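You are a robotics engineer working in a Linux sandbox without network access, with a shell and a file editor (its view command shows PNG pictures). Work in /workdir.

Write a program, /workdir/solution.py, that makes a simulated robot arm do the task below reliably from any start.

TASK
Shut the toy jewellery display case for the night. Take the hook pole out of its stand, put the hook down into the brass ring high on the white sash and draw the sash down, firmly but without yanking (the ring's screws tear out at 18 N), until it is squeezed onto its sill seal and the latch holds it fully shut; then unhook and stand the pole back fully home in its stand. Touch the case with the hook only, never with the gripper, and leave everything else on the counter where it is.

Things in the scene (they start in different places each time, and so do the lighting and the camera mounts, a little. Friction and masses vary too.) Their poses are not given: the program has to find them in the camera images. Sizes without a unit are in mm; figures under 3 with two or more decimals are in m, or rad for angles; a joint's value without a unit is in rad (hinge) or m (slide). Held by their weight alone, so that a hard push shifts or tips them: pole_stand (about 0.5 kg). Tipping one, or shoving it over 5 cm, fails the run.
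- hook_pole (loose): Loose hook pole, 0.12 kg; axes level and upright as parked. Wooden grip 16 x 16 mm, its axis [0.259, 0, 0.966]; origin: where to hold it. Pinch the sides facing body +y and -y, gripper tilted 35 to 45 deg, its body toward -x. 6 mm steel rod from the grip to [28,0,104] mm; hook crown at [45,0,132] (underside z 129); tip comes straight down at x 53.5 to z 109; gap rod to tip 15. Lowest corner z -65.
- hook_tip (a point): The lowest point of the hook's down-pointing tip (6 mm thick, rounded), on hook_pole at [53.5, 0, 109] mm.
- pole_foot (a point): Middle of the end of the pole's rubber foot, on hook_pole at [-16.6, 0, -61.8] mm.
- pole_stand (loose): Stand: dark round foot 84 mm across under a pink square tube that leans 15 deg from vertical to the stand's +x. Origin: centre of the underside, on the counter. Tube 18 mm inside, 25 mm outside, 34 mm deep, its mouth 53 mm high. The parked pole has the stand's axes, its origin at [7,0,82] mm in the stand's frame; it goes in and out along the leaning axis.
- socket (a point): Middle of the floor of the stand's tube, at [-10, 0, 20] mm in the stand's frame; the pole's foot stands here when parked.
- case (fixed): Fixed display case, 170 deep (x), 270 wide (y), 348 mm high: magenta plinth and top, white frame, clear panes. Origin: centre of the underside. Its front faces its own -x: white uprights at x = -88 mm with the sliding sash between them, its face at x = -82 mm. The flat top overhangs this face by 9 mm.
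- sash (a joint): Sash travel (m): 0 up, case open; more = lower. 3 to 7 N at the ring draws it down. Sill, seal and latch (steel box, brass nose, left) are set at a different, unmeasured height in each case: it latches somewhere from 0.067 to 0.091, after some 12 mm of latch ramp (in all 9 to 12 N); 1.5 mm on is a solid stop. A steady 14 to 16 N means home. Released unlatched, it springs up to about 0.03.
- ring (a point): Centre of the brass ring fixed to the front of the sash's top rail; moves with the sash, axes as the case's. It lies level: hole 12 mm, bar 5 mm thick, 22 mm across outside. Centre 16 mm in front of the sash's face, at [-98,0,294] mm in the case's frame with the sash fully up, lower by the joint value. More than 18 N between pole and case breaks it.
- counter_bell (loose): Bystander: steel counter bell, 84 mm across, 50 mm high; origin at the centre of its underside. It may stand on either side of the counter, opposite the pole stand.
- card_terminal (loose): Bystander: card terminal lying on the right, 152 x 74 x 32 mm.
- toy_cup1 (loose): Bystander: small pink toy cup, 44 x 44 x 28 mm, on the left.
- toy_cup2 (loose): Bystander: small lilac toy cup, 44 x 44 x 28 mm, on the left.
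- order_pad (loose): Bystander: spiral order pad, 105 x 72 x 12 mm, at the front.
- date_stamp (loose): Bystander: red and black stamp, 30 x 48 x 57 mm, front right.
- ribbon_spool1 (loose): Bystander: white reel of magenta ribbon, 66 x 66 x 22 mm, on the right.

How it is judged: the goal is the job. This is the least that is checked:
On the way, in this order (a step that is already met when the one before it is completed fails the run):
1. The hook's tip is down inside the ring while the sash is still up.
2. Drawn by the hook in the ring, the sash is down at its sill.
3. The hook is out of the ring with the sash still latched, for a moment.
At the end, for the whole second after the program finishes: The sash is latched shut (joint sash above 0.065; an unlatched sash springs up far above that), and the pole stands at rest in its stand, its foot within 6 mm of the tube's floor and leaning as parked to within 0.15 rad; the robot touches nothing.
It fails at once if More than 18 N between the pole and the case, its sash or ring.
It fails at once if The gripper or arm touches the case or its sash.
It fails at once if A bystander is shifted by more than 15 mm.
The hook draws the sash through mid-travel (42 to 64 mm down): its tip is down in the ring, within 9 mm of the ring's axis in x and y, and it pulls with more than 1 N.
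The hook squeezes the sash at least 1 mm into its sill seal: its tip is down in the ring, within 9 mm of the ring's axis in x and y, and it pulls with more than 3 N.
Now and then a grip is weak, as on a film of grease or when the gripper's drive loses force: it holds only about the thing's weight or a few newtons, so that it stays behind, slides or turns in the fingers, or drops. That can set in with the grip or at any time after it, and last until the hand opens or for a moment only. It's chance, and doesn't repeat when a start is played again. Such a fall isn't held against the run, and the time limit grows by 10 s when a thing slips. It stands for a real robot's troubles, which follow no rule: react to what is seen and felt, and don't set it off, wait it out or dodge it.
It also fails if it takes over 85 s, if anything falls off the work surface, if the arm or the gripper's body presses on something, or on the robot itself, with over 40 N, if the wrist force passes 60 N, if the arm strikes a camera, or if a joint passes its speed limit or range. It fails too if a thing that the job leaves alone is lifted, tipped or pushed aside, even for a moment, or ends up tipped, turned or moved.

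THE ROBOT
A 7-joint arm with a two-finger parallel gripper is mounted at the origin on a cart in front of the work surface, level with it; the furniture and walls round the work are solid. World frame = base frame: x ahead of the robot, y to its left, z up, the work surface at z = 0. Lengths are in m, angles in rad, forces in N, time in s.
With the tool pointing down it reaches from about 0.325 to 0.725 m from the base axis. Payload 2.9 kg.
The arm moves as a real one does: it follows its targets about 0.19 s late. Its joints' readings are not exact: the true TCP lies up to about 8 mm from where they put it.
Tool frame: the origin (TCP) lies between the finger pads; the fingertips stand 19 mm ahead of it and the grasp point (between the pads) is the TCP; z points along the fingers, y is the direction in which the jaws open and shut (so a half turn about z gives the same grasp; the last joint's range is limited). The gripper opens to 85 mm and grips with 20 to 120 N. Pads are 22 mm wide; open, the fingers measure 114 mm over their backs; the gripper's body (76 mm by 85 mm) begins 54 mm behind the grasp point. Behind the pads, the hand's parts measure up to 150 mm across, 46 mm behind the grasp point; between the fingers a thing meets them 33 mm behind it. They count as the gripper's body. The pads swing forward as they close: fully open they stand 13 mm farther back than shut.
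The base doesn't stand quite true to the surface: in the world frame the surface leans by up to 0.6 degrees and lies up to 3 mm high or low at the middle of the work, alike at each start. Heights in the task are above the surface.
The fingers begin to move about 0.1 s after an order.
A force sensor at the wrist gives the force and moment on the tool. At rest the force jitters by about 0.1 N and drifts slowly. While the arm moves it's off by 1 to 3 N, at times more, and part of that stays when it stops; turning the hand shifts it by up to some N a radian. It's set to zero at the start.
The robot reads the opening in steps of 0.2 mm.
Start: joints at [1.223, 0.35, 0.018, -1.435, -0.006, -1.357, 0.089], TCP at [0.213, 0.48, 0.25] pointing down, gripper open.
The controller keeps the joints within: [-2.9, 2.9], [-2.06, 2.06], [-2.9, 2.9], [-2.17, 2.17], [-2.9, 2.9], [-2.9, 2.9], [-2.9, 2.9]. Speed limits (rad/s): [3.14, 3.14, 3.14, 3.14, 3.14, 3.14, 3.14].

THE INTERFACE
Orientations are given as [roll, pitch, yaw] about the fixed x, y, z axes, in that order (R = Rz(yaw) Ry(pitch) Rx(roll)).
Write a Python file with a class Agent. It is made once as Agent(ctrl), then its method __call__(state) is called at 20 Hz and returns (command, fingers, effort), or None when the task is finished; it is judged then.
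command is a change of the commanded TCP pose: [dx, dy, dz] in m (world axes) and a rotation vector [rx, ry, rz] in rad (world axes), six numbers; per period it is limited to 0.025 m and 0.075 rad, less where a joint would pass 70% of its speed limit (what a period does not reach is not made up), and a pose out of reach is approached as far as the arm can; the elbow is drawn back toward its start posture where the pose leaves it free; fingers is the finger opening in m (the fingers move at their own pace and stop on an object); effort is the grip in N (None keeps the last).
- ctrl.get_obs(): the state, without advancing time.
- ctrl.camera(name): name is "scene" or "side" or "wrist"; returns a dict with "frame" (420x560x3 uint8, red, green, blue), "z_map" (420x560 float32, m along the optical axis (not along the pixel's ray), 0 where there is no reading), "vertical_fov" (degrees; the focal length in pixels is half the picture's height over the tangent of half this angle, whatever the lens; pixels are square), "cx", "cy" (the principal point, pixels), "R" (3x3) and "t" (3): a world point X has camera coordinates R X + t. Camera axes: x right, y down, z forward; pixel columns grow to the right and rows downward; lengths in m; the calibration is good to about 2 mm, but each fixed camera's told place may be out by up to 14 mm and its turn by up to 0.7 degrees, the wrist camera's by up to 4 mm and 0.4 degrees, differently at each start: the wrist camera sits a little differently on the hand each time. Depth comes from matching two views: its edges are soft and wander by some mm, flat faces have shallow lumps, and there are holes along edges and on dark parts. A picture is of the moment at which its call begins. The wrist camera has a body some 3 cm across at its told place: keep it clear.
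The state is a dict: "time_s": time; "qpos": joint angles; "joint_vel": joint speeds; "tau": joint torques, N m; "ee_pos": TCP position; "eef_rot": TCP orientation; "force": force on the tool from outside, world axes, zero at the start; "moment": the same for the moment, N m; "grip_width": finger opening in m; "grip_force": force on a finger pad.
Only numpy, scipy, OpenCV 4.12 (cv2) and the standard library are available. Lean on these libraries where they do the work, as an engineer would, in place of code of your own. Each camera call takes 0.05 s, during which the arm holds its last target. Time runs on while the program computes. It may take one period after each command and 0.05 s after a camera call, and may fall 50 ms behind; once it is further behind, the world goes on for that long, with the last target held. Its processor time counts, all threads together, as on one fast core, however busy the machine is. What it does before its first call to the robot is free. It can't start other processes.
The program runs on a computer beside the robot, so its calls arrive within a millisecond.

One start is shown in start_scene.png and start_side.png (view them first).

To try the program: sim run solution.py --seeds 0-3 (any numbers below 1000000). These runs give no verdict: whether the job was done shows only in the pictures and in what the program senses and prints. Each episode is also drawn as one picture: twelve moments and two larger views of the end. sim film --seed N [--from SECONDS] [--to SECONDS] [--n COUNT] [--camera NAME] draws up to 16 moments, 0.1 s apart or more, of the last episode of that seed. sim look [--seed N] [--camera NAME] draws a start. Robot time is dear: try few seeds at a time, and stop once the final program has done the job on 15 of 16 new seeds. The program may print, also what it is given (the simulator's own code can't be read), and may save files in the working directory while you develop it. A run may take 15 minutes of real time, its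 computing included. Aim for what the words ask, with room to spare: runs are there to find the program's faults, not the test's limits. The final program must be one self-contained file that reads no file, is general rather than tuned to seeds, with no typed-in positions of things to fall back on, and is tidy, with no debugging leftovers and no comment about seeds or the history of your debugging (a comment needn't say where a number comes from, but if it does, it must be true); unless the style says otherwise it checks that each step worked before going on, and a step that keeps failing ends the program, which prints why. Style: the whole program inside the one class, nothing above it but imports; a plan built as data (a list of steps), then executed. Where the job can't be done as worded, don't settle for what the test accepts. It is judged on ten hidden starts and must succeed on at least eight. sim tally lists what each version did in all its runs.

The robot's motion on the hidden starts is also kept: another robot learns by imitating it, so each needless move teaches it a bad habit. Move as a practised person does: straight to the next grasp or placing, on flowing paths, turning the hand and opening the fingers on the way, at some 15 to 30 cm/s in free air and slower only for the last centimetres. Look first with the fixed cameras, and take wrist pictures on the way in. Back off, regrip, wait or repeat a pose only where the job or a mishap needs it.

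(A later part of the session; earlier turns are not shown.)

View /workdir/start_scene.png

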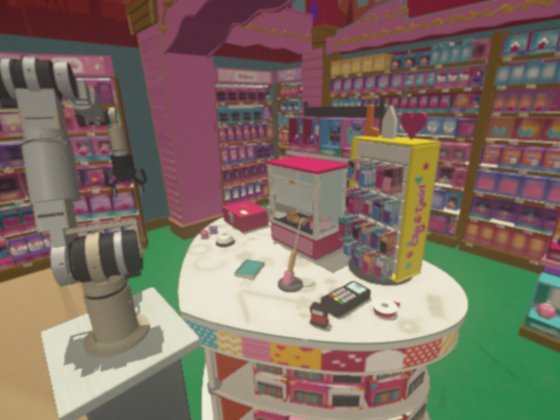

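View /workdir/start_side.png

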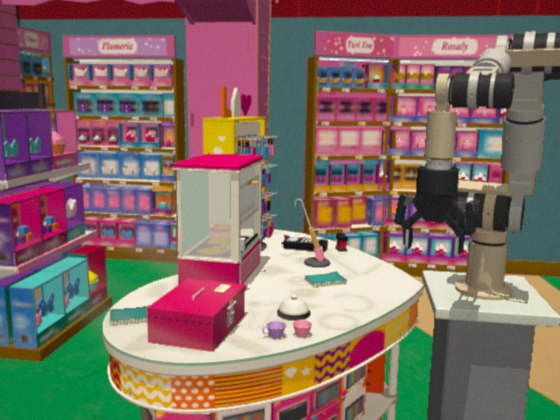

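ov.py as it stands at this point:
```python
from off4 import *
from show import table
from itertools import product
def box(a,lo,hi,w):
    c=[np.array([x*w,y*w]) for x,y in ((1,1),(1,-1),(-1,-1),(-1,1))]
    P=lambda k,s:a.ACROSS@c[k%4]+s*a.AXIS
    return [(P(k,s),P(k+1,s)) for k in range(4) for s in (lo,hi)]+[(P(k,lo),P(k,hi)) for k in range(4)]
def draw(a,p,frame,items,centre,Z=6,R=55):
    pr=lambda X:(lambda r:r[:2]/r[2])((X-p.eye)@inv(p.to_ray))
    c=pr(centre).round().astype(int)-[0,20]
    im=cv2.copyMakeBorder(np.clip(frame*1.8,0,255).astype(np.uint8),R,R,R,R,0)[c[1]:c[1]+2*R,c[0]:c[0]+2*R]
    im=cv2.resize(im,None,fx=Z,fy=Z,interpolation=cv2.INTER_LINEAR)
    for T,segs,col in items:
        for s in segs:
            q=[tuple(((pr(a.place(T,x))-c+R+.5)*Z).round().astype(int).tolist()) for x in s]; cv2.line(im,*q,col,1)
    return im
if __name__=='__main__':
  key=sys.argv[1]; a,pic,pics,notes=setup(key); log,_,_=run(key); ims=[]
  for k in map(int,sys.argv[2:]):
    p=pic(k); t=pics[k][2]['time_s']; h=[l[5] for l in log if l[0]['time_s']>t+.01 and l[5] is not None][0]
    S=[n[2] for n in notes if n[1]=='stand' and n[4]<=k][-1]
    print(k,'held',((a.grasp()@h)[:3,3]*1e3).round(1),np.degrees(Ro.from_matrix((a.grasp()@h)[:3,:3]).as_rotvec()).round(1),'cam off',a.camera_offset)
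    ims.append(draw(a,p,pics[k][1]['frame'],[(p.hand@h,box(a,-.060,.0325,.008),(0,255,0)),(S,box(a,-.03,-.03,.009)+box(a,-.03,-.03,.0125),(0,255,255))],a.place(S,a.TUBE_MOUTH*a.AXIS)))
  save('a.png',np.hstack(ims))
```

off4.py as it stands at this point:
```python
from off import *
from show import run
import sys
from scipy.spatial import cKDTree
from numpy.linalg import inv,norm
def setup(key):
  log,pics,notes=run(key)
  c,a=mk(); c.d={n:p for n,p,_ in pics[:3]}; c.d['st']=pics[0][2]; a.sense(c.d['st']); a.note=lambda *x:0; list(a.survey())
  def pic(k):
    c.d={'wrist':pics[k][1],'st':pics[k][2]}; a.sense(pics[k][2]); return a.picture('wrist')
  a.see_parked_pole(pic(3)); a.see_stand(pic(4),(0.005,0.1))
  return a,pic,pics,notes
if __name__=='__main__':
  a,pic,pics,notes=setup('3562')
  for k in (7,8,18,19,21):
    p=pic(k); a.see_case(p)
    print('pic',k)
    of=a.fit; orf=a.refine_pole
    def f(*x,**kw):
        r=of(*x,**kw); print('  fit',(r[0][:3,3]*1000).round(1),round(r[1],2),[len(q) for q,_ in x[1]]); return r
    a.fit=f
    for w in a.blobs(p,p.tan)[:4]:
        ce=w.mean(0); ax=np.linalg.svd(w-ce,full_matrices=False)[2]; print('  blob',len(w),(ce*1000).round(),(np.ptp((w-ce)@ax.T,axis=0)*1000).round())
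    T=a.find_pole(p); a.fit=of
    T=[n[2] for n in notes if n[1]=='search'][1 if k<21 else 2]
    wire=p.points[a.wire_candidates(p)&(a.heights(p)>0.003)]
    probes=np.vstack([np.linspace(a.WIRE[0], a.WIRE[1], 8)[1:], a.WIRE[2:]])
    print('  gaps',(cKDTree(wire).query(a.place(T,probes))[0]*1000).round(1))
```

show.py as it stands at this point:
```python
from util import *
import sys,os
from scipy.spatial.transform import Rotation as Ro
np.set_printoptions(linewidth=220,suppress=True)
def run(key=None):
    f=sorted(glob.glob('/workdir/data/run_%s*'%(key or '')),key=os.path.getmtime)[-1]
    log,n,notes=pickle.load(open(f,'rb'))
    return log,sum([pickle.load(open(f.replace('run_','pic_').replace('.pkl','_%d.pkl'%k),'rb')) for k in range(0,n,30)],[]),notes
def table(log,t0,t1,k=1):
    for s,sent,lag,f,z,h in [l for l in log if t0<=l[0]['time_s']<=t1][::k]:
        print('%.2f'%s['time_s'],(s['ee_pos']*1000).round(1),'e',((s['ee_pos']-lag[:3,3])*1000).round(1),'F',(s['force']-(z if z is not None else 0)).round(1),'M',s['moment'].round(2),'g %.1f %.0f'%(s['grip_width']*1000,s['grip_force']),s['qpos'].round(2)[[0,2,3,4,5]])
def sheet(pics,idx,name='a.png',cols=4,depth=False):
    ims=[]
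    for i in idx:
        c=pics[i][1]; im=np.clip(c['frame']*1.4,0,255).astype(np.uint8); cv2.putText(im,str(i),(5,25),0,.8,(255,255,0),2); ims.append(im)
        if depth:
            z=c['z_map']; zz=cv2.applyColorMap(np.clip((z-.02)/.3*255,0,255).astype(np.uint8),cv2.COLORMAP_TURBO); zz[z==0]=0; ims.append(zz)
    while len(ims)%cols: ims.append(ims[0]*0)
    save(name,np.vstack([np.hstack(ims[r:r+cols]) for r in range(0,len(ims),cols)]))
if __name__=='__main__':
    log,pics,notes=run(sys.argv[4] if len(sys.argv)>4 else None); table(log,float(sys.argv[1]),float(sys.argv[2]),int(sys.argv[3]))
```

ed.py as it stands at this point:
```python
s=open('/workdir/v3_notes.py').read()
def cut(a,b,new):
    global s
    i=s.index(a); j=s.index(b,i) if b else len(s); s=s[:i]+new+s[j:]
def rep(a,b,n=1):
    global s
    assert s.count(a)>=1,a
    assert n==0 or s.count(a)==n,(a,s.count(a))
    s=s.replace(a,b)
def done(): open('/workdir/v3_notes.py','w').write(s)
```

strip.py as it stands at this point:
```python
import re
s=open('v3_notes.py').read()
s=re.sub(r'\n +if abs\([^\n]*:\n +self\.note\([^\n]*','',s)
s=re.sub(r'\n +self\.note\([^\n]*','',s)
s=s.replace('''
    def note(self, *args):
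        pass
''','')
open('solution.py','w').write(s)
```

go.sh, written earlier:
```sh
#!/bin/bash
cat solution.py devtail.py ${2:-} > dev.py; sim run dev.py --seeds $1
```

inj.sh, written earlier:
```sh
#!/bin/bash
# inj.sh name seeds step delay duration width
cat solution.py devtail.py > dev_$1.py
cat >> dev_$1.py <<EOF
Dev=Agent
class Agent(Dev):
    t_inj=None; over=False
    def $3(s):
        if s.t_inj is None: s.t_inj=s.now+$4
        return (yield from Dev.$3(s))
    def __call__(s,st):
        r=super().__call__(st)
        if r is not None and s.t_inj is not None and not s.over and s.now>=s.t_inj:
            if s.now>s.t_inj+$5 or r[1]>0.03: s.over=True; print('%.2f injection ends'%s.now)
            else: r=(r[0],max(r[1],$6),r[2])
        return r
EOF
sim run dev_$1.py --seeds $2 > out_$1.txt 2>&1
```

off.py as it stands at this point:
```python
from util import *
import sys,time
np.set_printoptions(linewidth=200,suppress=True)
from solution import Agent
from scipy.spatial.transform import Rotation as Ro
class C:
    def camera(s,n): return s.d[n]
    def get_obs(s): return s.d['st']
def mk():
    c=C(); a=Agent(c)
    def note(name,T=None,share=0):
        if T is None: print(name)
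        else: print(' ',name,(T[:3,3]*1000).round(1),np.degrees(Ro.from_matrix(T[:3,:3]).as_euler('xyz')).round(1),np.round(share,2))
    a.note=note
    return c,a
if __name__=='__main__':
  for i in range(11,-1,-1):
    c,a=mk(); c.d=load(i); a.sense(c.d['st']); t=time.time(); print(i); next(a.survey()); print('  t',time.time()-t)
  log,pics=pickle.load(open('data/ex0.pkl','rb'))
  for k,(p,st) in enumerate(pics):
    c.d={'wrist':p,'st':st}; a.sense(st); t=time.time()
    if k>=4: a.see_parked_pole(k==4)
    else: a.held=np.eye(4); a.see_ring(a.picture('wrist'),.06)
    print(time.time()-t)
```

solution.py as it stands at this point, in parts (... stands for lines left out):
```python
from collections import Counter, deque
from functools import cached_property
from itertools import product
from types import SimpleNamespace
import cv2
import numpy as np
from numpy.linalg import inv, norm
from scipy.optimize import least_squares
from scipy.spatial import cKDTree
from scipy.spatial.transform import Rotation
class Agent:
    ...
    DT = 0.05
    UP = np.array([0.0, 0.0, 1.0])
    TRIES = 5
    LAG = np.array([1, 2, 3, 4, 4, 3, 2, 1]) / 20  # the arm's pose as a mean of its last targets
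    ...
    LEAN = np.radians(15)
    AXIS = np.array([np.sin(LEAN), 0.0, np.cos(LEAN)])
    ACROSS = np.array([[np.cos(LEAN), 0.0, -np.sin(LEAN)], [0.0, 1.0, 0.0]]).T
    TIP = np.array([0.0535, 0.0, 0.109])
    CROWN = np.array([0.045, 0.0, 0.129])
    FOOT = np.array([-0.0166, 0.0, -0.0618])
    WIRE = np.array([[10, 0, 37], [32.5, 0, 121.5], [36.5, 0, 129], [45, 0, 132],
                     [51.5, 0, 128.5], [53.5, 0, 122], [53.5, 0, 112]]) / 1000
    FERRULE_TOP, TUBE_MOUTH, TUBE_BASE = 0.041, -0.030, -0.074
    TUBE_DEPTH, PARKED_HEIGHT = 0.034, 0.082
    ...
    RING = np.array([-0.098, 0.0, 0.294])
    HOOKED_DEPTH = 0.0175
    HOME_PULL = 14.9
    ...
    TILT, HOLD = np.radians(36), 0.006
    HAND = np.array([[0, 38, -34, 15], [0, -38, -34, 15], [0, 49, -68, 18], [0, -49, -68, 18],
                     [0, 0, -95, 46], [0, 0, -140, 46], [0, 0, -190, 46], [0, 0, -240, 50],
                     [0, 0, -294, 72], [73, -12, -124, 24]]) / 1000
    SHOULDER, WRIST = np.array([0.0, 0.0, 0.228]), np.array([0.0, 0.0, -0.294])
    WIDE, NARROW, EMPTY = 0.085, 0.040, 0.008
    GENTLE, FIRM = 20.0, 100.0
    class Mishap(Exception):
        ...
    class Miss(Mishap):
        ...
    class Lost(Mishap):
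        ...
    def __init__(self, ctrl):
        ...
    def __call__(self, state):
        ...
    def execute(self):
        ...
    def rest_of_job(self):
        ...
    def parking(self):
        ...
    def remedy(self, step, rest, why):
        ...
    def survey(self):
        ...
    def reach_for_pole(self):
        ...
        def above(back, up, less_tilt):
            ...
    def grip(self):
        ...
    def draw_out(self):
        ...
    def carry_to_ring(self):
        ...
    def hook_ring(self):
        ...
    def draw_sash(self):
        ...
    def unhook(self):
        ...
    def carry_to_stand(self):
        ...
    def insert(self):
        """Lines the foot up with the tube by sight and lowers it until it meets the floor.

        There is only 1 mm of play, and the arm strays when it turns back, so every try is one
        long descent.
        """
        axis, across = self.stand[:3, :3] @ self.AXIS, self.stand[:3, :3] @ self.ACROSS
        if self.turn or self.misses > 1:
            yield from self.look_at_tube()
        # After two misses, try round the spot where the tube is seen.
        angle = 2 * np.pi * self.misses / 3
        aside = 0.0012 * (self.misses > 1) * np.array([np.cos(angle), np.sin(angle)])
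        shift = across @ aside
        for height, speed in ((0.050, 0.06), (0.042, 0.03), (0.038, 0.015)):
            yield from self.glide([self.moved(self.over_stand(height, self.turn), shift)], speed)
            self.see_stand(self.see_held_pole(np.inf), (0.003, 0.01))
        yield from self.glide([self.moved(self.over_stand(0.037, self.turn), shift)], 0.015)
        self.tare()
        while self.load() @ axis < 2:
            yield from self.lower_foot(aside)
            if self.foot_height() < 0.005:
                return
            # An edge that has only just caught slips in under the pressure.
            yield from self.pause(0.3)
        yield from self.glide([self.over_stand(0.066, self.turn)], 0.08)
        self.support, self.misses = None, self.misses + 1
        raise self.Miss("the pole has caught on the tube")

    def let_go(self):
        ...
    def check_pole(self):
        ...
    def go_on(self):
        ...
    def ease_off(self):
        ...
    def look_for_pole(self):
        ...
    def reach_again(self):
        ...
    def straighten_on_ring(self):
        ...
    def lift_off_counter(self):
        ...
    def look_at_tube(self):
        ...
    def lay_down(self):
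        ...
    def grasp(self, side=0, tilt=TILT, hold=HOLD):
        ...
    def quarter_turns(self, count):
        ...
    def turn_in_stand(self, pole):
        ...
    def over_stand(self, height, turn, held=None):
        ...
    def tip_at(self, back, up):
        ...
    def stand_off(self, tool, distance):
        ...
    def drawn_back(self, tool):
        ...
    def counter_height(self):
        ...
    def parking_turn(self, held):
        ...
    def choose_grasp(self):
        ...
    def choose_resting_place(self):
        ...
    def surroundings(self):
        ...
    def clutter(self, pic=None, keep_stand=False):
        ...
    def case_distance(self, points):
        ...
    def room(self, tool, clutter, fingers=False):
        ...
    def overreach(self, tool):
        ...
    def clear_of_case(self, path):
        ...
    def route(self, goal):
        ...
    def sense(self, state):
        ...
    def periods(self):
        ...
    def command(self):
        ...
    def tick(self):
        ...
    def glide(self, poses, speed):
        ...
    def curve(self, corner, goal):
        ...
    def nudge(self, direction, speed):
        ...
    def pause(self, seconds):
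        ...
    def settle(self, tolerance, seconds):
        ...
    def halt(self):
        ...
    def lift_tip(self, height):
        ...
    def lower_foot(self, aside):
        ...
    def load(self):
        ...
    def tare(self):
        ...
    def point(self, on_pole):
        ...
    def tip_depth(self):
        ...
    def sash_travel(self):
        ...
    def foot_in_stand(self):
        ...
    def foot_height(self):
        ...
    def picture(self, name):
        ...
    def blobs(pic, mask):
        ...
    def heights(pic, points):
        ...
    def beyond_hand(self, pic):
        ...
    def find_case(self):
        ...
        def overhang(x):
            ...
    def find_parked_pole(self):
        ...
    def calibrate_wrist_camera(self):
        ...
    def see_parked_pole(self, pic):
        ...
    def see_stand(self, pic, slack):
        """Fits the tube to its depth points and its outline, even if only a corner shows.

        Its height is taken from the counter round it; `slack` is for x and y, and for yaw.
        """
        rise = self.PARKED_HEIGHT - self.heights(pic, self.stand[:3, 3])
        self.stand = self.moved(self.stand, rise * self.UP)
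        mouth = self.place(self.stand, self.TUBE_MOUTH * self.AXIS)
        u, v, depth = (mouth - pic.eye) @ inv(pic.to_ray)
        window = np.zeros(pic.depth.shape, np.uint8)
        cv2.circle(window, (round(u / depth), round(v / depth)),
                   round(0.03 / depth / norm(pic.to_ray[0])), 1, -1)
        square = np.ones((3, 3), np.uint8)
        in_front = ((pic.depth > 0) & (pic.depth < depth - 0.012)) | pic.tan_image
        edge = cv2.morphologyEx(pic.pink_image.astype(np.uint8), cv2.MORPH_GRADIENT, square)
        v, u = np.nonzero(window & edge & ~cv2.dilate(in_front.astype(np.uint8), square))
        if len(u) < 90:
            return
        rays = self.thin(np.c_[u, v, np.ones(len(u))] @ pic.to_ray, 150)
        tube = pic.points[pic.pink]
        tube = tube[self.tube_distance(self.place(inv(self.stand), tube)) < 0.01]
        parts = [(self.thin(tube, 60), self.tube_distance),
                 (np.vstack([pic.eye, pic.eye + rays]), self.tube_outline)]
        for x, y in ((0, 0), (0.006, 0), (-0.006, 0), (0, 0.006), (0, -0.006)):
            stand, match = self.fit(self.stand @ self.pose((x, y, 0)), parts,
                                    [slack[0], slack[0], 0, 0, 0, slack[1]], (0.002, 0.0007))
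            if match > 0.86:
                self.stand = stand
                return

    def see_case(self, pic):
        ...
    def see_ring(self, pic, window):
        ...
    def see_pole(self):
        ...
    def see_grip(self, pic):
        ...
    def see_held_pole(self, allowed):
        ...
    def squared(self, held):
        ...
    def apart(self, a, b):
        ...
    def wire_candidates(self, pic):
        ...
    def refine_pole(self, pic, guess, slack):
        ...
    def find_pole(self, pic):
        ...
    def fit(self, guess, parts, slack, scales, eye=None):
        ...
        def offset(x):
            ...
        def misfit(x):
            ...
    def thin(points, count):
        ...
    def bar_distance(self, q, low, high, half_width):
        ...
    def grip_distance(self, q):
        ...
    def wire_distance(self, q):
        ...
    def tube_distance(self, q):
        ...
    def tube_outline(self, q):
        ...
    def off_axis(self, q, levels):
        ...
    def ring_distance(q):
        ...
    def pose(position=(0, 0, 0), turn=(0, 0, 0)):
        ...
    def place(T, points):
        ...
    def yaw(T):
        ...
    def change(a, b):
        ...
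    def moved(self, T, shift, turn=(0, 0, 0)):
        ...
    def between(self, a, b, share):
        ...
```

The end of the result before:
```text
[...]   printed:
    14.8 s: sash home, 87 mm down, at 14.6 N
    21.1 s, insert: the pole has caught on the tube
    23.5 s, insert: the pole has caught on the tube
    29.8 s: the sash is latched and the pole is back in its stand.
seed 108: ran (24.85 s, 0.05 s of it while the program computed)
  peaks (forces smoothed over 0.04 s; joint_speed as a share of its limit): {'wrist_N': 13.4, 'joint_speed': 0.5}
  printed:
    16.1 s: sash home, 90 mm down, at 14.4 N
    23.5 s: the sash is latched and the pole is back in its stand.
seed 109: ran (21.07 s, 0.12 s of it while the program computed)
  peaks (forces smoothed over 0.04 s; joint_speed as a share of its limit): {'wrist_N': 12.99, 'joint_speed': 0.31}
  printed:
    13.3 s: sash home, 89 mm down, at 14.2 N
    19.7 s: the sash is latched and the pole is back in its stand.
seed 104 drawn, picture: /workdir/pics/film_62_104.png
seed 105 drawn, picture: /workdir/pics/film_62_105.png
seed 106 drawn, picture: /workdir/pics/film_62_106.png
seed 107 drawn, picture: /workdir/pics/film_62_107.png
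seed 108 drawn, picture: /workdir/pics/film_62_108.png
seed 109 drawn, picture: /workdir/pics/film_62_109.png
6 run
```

```bash
cd /workdir && sed -i 's/VERB=False/VERB=True/' devtail.py; ./go.sh 107 | cut -c1-150
```

```text
seed 107: ran (29.77 s, 0.17 s of it while the program computed)
  peaks (forces smoothed over 0.04 s; joint_speed as a share of its limit): {'wrist_N': 14.25, 'joint_speed': 0.24}
  printed:
    0.25 case [734.9  49.3   0. ] [0.  0.  5.2] 0 pic 2 cpu 11
    0.25 pole [ 511.8 -212.4   82. ] [0. 0. 0.] 0 pic 2 cpu 11
    3.40 rough [ 505.6 -206.5   86.3] [-0.5  3.8 -7.8] 0.99 pic 3 cpu 47
    3.75 stand [ 501.9 -206.1   87. ] [ 0.   0.  -7.8] [  1. 277. 143.] pic 4 cpu 35
    3.75 parked [ 505.4 -206.4   86.2] [-0.4  3.7 -7.9] 0.99 pic 4 cpu 55
    5.45 held [-1.1 -0.   0.3] [-0. -0.  0.] [0.98 0.99 1.  ] pic 5 cpu 23
    6.80 ring [635.8  39.3 294.1] [0.  0.  5.2] [  1. 193.] pic 7 cpu 35
    7.15 ring [636.4  39.8 293.6] [0.  0.  5.2] [  1. 200.] pic 8 cpu 39
    8.60 tip [0.  1.5 0.6] [0.  0.  0.1] 0 pic 9 cpu 65
    8.65 tip [-0.   1.6 -0.8] [0.  0.  0.1] 0 pic 9 cpu 69
    9.45 bearing 0.0186
    14.85 home 0.0866 pull 14.6
    14.8 s: sash home, 87 mm down, at 14.6 N
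    16.00 ring points 627 tip -0.0275
    19.25 touch 0.0334
    20.0 s, insert: the pole has caught on the tube
    21.60 touch 0.0328
    22.4 s, insert: the pole has caught on the tube
    23.55 stand [ 499.2 -201.2   87.4] [  0.    0.  -10.3] [  1. 343. 296.] pic 26 cpu 67
    26.05 foot [-0.2 -1.   0.1] [0. 0. 0.] 0 pic 29 cpu 73
    27.30 touch -0.0005
    28.35 case [734.8  48.8   0. ] [0.  0.  4.6] 0.99 pic 30 cpu 11
    28.35 search [ 502.5 -203.6   86.3] [-0.8  3.7 -8.8] 0.78 pic 30 cpu 103
    28.35 found [ 502.5 -203.7   86.5] [-0.7  3.7 -8.5] 0 pic 30 cpu 119
    28.35 foot [-0.3 -3.3  1.1] [0. 0. 0.] 0 pic 30 cpu 119
    28.4 s: the sash is latched and the pole is back in its stand.
    saved 37548c
seed 107 drawn, picture: /workdir/pics/film_63_107.png
1 run
```

```bash
cd /workdir && python3 ov.py 3754 20 21 22; cp a.png b.png; python3 - <<'EOF'
from off4 import *
from show import sheet
a,pic,pics,notes=setup('3754')
sheet(pics,[19,20,22,27],'a.png',cols=4)
EOF
```

View /workdir/b.png

View /workdir/a.png

```text
20 held [-1.1 -0.   0.2] [-0.  -0.1  0. ] cam off 0.0020255085714994785
21 held [-1.1 -0.   0.2] [-0.  -0.1  0. ] cam off 0.0020255085714994785
22 held [-1.1 -0.   0.3] [-0.  -0.1  0. ] cam off 0.0020255085714994785
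```

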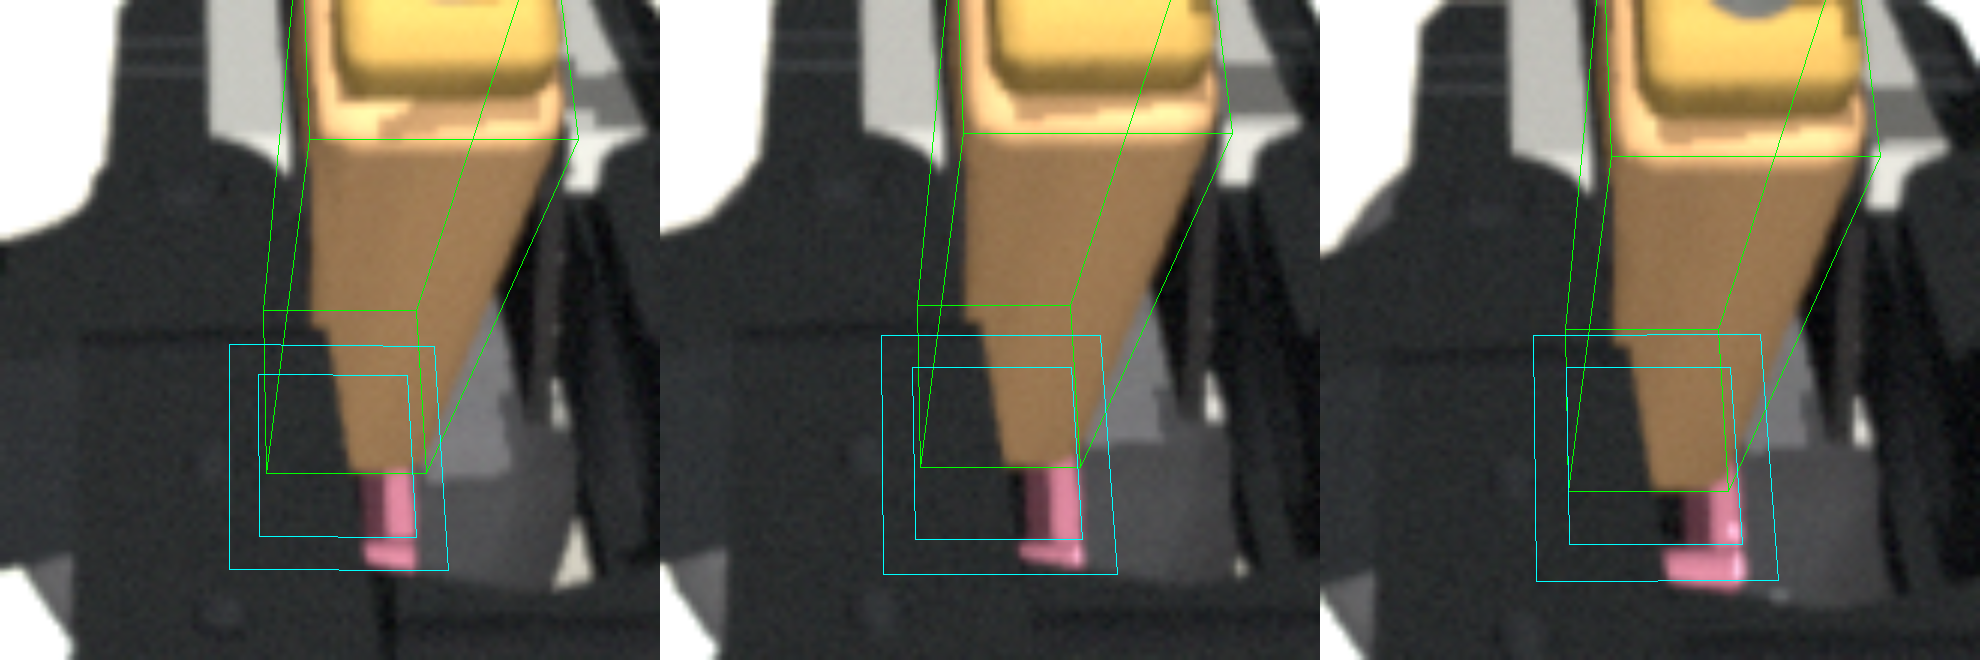

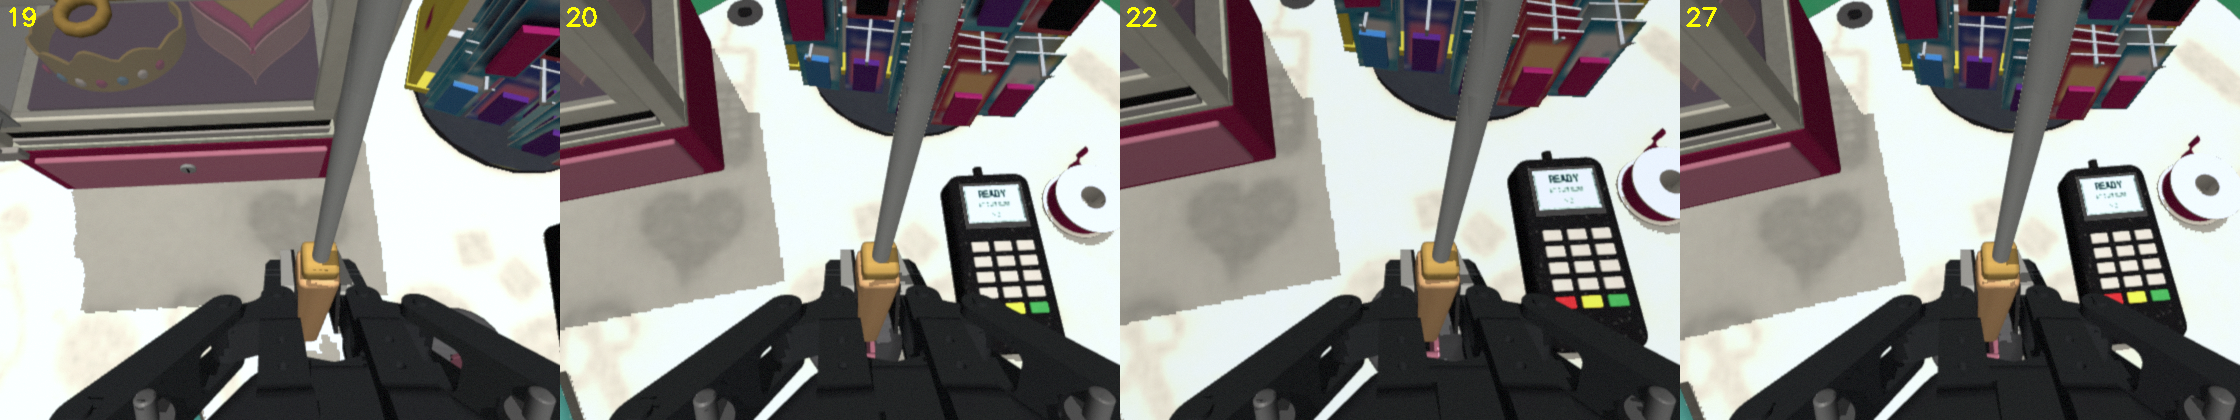

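```bash
cd /workdir && sed -i 's/from solution import Agent/from v3_notes import Agent/' off.py && sed -i 's/if len(u) < 90:/if len(u) < 35:/' v3_notes.py && cat > ov5.py <<'EOF'
from ov import *
ims=[]
for key,ks in (('3754',(20,21,22)),('3754',(23,24,25)),('3754',(27,28,29)),('2046',(23,24,25)),('f31b',(23,24,25)),('3562',(46,47,48)),('b16f',(21,22,23)),('f1f1',(18,19,20))):
    a,pic,pics,notes=setup(key); out=[]; s0=a.stand
    a.note=lambda n,T=None,s=0: out.append((((T-s0)[:2,3]*1e3).round(1).tolist(),np.round(s,2).tolist())) if n=='stand' else 0
    for k in ks:
        p=pic(k); a.see_stand(p,(.003,.01))
    S=a.stand; print(key,out)
    ims.append(draw(a,p,pics[k][1]['frame'],[(S,box(a,-.03,-.03,.009)+box(a,-.074,-.03,.0125),(0,255,255))],a.place(S,a.TUBE_MOUTH*a.AXIS-[0,0,.02]),Z=5,R=50))
save('a.png',np.vstack([np.hstack(ims[:4]),np.hstack(ims[4:])]))
EOF
python3 ov5.py
```

View /workdir/a.png

```text
3754 [([1.7, 2.6], [0.98, 52.0, 13.0]), ([0.5, 2.7], [0.99, 66.0, 16.0])]
3754 [([0.8, -3.2], [0.75, 37.0, 7.0]), ([2.3, 3.4], [0.93, 37.0, 7.0])]
3754 [([-2.5, -2.5], [0.71, 51.0, 8.0]), ([5.9, 2.1], [0.64, 51.0, 8.0]), ([-3.3, -2.3], [0.75, 51.0, 8.0]), ([-1.3, 5.0], [1.0, 51.0, 8.0]), ([-2.9, 5.0], [1.0, 50.0, 15.0])]
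2046 [([1.1, 2.1], [1.0, 53.0, 8.0]), ([0.5, 2.3], [0.99, 125.0, 36.0]), ([0.5, 2.2], [0.99, 132.0, 53.0])]
f31b [([-0.1, 2.4], [0.94, 64.0, 13.0]), ([-0.9, 2.3], [1.0, 111.0, 28.0]), ([-0.8, 2.1], [0.99, 162.0, 59.0])]
3562 [([0.1, -0.1], [1.0, 47.0, 5.0]), ([-1.7, 0.3], [0.99, 122.0, 30.0]), ([-1.9, 0.3], [0.98, 113.0, 35.0])]
b16f [([-1.9, 0.1], [0.99, 111.0, 25.0]), ([-2.2, 0.1], [0.99, 169.0, 52.0]), ([-2.6, -0.2], [0.99, 173.0, 65.0])]
f1f1 [([-0.7, -0.3], [1.0, 78.0, 23.0]), ([-0.9, -0.4], [1.0, 182.0, 64.0]), ([-1.1, -0.6], [0.99, 148.0, 52.0])]
```

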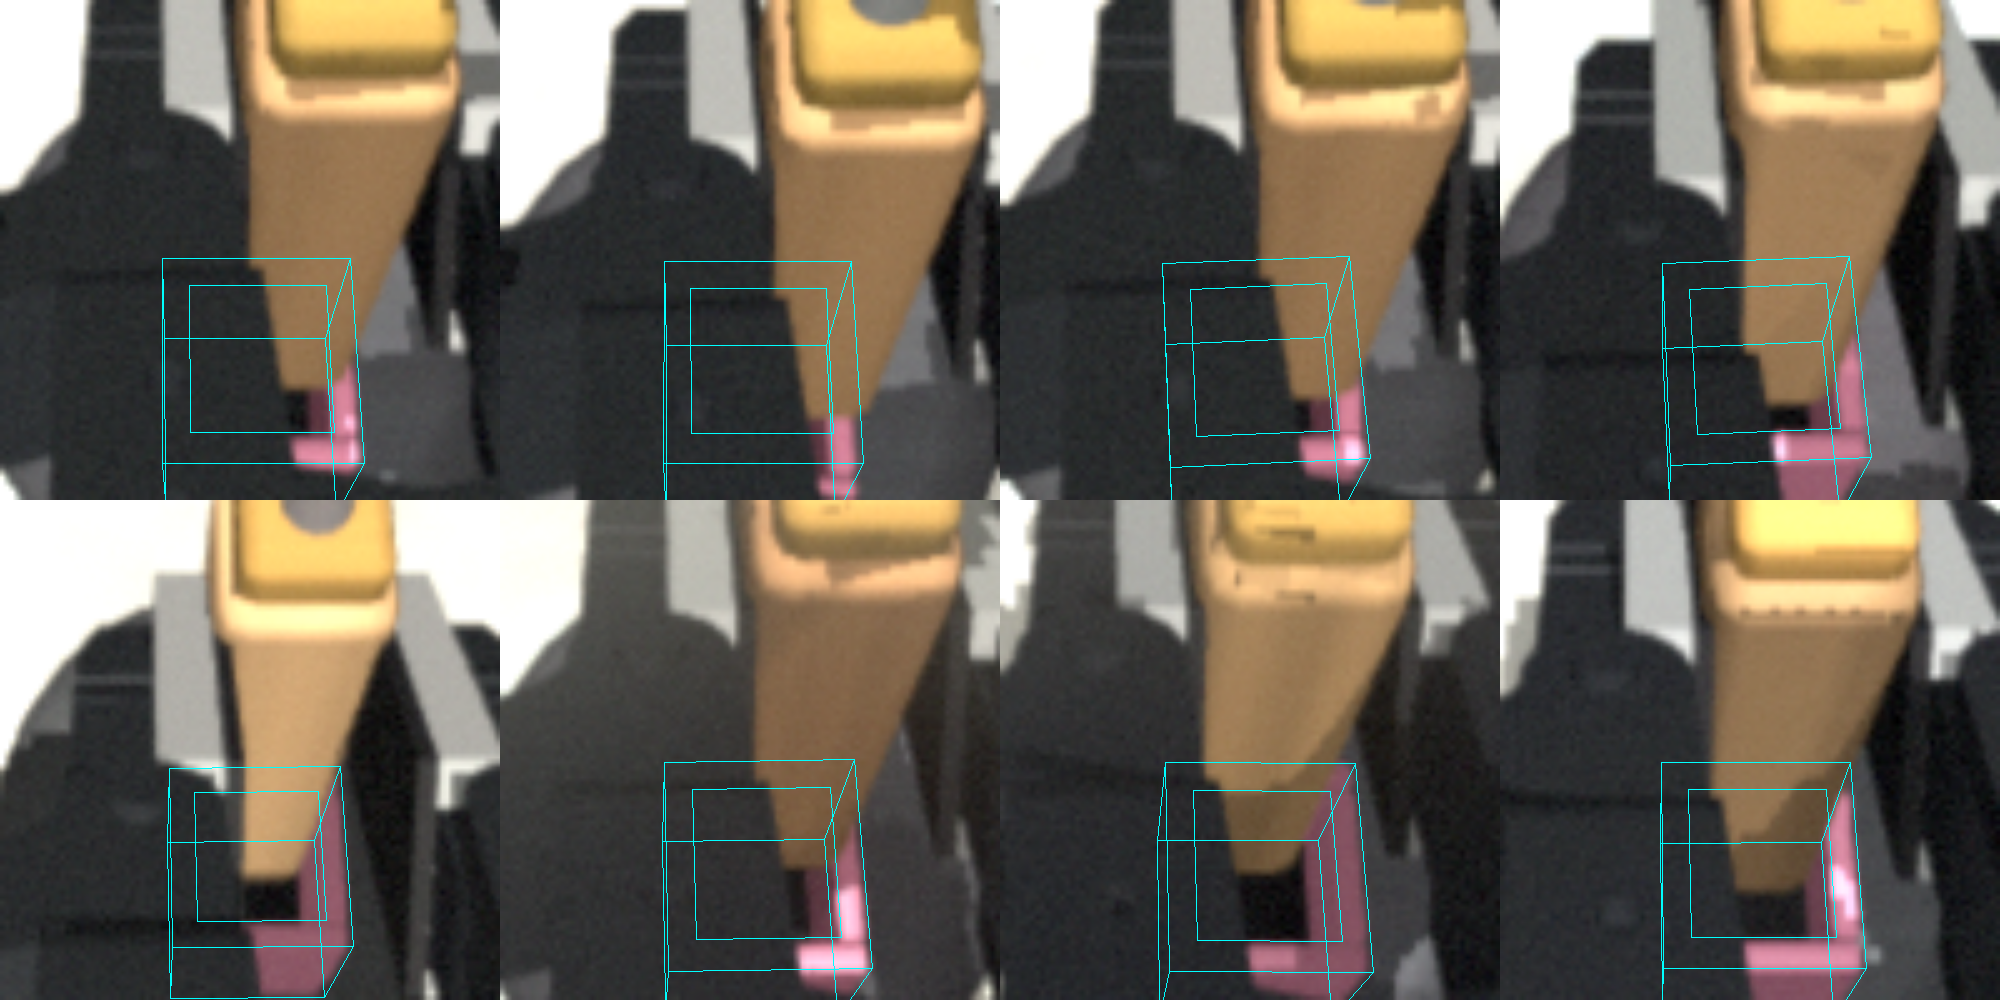

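```bash
cd /workdir && cat > e14.py <<'EOF'
from ed import *
rep("if len(u) < 35:","if len(u) < 45:")
rep("if self.turn or self.misses > 1:","if self.turn or self.misses:")
done()
EOF
python3 e14.py; python3 strip.py; sed -i 's/VERB=True/VERB=False/' devtail.py; (./inj.sh a 107 draw_sash 1.5 99 0.0162 &  ./inj.sh d 12 carry_to_ring 0.5 99 0.0161 & wait); cut -c1-150 out_a.txt; cut -c1-150 out_d.txt
```

```text
seed 107: ran (30.15 s, 0.35 s of it while the program computed)
  peaks (forces smoothed over 0.04 s; joint_speed as a share of its limit): {'wrist_N': 14.44, 'joint_speed': 0.55}
  printed:
    0.25 case [734.9  49.3   0. ] [0.  0.  5.2] 0 pic 2 cpu 7
    0.25 pole [ 511.8 -212.4   82. ] [0. 0. 0.] 0 pic 2 cpu 7
    3.40 rough [ 505.6 -206.5   86.3] [-0.5  3.8 -7.8] 0.99 pic 3 cpu 43
    3.75 parked [ 505.4 -206.4   86.2] [-0.4  3.7 -7.9] 0.99 pic 4 cpu 51
    5.45 held [-1.1 -0.   0.3] [-0. -0.  0.] [0.98 0.99 1.  ] pic 5 cpu 23
    6.80 ring [635.8  39.3 294.1] [0.  0.  5.2] [  1. 193.] pic 7 cpu 31
    7.15 ring [636.4  39.8 293.6] [0.  0.  5.2] [  1. 200.] pic 8 cpu 35
    8.60 tip [0.  1.5 0.6] [0.  0.  0.1] 0 pic 9 cpu 66
    8.65 tip [-0.   1.6 -0.8] [0.  0.  0.1] 0 pic 9 cpu 69
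    9.45 bearing 0.0186
    11.70 search [629.4  35.2 107.2] [ -1.2 -20.5   7.5] 0.36 pic 13 cpu 75
    11.7 s, draw_sash: the pole has dropped out of the hand
    11.70 injection ends
    12.81 case [736.2  48.9   0. ] [0.  0.  4.5] 0.96 pic 14 cpu 15
    12.81 search [630.8  39.9 107.9] [  1.  -20.4 -10.9] 0.69 pic 14 cpu 91
    12.81 found [630.9  40.3 107.9] [  1.1 -20.5 -10.9] 0 pic 14 cpu 107
    12.81 foot [117.  262.6  19. ] [0. 0. 0.] 0 pic 14 cpu 107
    12.8 s: taking the pole again from the ring
    13.82 case [736.2  48.9   0. ] [0.  0.  4.5] 0.79 pic 15 cpu 11
    13.82 search [632.3  34.  106.1] [ -1.9 -21.4  -9.9] 0.77 pic 15 cpu 79
    17.14 held [ 12.  -0. -17.] [ 0. -3.  0.] [0.99 1.49 1.  ] pic 16 cpu 27
    21.59 home 0.0868 pull 14.3
    21.6 s: sash home, 87 mm down, at 14.3 N
    22.79 ring points 452 tip -0.0283
    26.54 foot [ 0.1 -0.6 -0. ] [0. 0. 0.] 0 pic 27 cpu 116
    27.69 touch -0.0004
    28.74 case [735.2  48.8   0. ] [0.  0.  4.4] 1.0 pic 28 cpu 11
    28.74 search [ 505.7 -204.6   86.5] [-0.2  3.8 -7.5] 0.77 pic 28 cpu 99
    28.74 found [ 505.7 -204.6   86.5] [-0.1  3.8 -7.3] 0 pic 28 cpu 111
    28.74 foot [-0.7 -1.5  1.1] [0. 0. 0.] 0 pic 28 cpu 115
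    28.7 s: the sash is latched and the pole is back in its stand.
    weak drive 11.1 11.6 10
    saved 37548c
seed 107 drawn, picture: /workdir/pics/film_65_107.png
1 run
seed 12: ran (13.19 s, 1.79 s of it while the program computed)
  peaks (forces smoothed over 0.04 s; joint_speed as a share of its limit): {'wrist_N': 3.82, 'joint_speed': 0.58}
  printed:
    0.26 case [709.8  97.6   0. ] [ 0.  0. -5.] 0 pic 2 cpu 7
    0.26 pole [ 497.3 -205.6   82. ] [0. 0. 0.] 0 pic 2 cpu 7
    3.36 rough [ 496.1 -195.1   89.9] [0.2 4.2 2.8] 0.98 pic 3 cpu 63
    3.71 parked [ 495.8 -195.1   90.1] [-0.1  4.2  1.5] 0.99 pic 4 cpu 47
    5.91 held [-0.6 -0.   0.9] [-0.  -0.3 -0. ] [0.98 1.15 1.  ] pic 5 cpu 27
    6.76 search [ 512.  -114.9  209.8] [ 0.4  1.  -2.8] 0.63 pic 6 cpu 235
    6.76 held [ -0.8  -0.  -12.2] [-0.   0.8 -0. ] [ 0.59 14.89  1.  ] pic 6 cpu 255
    6.8 s, carry_to_ring: the pole has slipped 15 mm in the fingers
    7.08 search [613.1 -64.2 109.2] [11.4 52.  15.9] 0.61 pic 7 cpu 67
    7.1 s, carry_to_stand: the pole has dropped out of the hand
    7.08 injection ends
    8.18 case [716.   97.1   0. ] [ 0.   0.  -5.5] 1.0 pic 8 cpu 15
    8.18 search [678.7 -55.3  17.5] [-88.9   1.7 -81.1] 0.68 pic 8 cpu 67
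    8.18 found [681.3 -55.6  17.6] [-89.2   0.9 -80.9] 0 pic 8 cpu 91
    8.18 foot [145.8 142.8 -11.3] [0. 0. 0.] 0 pic 8 cpu 91
    8.2 s: taking the pole again from the counter
    8.2 s, reach_again: there is no room for the hand round the pole
    9.05 case [716.2  97.1   0. ] [ 0.   0.  -5.6] 1.0 pic 9 cpu 11
    9.05 search [680.4 -57.2  17.5] [-88.3   3.5 -80.3] 0.69 pic 9 cpu 187
    9.05 found [681.3 -57.4  17.6] [-88.5   2.2 -80.1] 0 pic 9 cpu 231
    9.05 foot [145.6 140.1 -11.7] [0. 0. 0.] 0 pic 9 cpu 231
    9.1 s: taking the pole again from the counter
    9.1 s, reach_again: there is no room for the hand round the pole
    9.88 case [716.1  97.1   0. ] [ 0.   0.  -5.7] 1.0 pic 10 cpu 7
    9.88 search [678.7 -55.4  17.5] [-89.4   0.3 -81.3] 0.66 pic 10 cpu 79
    9.88 found [678.2 -55.4  17.5] [-89.9  -1.9 -81.3] 0 pic 10 cpu 119
    9.88 foot [142.7 143.5 -11.5] [0. 0. 0.] 0 pic 10 cpu 119
    9.9 s: taking the pole again from the counter
    9.9 s, reach_again: there is no room for the hand round the pole
    10.76 case [716.1  97.1   0. ] [ 0.   0.  -5.7] 1.0 pic 11 cpu 11
    10.76 search [681.8 -55.6  17.6] [-89.6   0.1 -81.3] 0.68 pic 11 cpu 95
    10.76 found [680.5 -55.4  17.6] [-89.7  -0.6 -81.1] 0 pic 11 cpu 119
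    10.76 foot [145.  143.2 -11.1] [0. 0. 0.] 0 pic 11 cpu 119
    10.8 s: taking the pole again from the counter
    10.8 s, reach_again: there is no room for the hand round the pole
    11.52 case [716.   97.1   0. ] [ 0.   0.  -5.6] 1.0 pic 12 cpu 11
    11.52 search [679.4 -55.4  17.3] [-90.7  -5.  -81.2] 0.72 pic 12 cpu 179
    11.52 found [679.7 -55.3  17.4] [-90.5  -3.4 -81.1] 0 pic 12 cpu 199
    11.52 foot [144.2 143.4 -11.4] [0. 0. 0.] 0 pic 12 cpu 199
    11.5 s: taking the pole again from the counter
    11.5 s, reach_again: there is no room for the hand round the pole
    Giving up: reach_again keeps failing.
    weak drive 6.66 6.97 3
    saved f1f109
seed 12 drawn, picture: /workdir/pics/film_64_12.png
1 run
```

```bash
cd /workdir && python3 -m pyflakes solution.py; md5sum solution.py; sim run solution.py --seeds 110-117
```

```text
6ba7cfc26dc4431043022506b2d6ba01  solution.py
seed 110: ran (20.62 s, 0.12 s of it while the program computed)
  peaks (forces smoothed over 0.04 s; joint_speed as a share of its limit): {'wrist_N': 14.25, 'joint_speed': 0.37}
  printed:
    12.7 s: sash home, 74 mm down, at 15.2 N
    19.3 s: the sash is latched and the pole is back in its stand.
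seed 111: ran (20.87 s, 0.12 s of it while the program computed)
  peaks (forces smoothed over 0.04 s; joint_speed as a share of its limit): {'wrist_N': 13.6, 'joint_speed': 0.36}
  printed:
    12.9 s: sash home, 77 mm down, at 14.4 N
    19.5 s: the sash is latched and the pole is back in its stand.
seed 112: ran (20.73 s, 0.13 s of it while the program computed)
  peaks (forces smoothed over 0.04 s; joint_speed as a share of its limit): {'wrist_N': 13.33, 'joint_speed': 0.32}
  printed:
    12.7 s: sash home, 74 mm down, at 14.3 N
    19.4 s: the sash is latched and the pole is back in its stand.
seed 113: ran (39.75 s, 0.15 s of it while the program computed)
  peaks (forces smoothed over 0.04 s; joint_speed as a share of its limit): {'wrist_N': 12.86, 'joint_speed': 0.52}
  printed:
    12.9 s: sash home, 74 mm down, at 14.3 N
    18.2 s, insert: the pole has caught on the tube
    23.0 s, insert: the pole has caught on the tube
    27.5 s, insert: the pole has caught on the tube
    32.4 s, insert: the pole has caught on the tube
    38.4 s: the sash is latched and the pole is back in its stand.
seed 114: ran (22.66 s, 0.11 s of it while the program computed)
  peaks (forces smoothed over 0.04 s; joint_speed as a share of its limit): {'wrist_N': 13.95, 'joint_speed': 0.47}
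  printed:
    14.1 s: sash home, 89 mm down, at 14.2 N
    21.3 s: the sash is latched and the pole is back in its stand.
seed 115: ran (26.51 s, 0.21 s of it while the program computed)
  peaks (forces smoothed over 0.04 s; joint_speed as a share of its limit): {'wrist_N': 13.85, 'joint_speed': 0.27}
  printed:
    13.8 s: sash home, 73 mm down, at 14.4 N
    19.1 s, insert: the pole has caught on the tube
    25.1 s: the sash is latched and the pole is back in its stand.
seed 116: ran (22.35 s, 0.15 s of it while the program computed)
  peaks (forces smoothed over 0.04 s; joint_speed as a share of its limit): {'wrist_N': 14.52, 'joint_speed': 0.26}
  printed:
    13.8 s: sash home, 79 mm down, at 14.7 N
    21.0 s: the sash is latched and the pole is back in its stand.
seed 117: ran (23.37 s, 0.27 s of it while the program computed)
  peaks (forces smoothed over 0.04 s; joint_speed as a share of its limit): {'wrist_N': 13.05, 'joint_speed': 0.38}
  printed:
    14.8 s: sash home, 86 mm down, at 14.1 N
    22.0 s: the sash is latched and the pole is back in its stand.
seed 110 drawn, picture: /workdir/pics/film_73_110.png
seed 111 drawn, picture: /workdir/pics/film_73_111.png
seed 112 drawn, picture: /workdir/pics/film_73_112.png
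seed 113 drawn, picture: /workdir/pics/film_73_113.png
seed 114 drawn, picture: /workdir/pics/film_73_114.png
seed 115 drawn, picture: /workdir/pics/film_73_115.png
seed 116 drawn, picture: /workdir/pics/film_73_116.png
seed 117 drawn, picture: /workdir/pics/film_73_117.png
8 run
```

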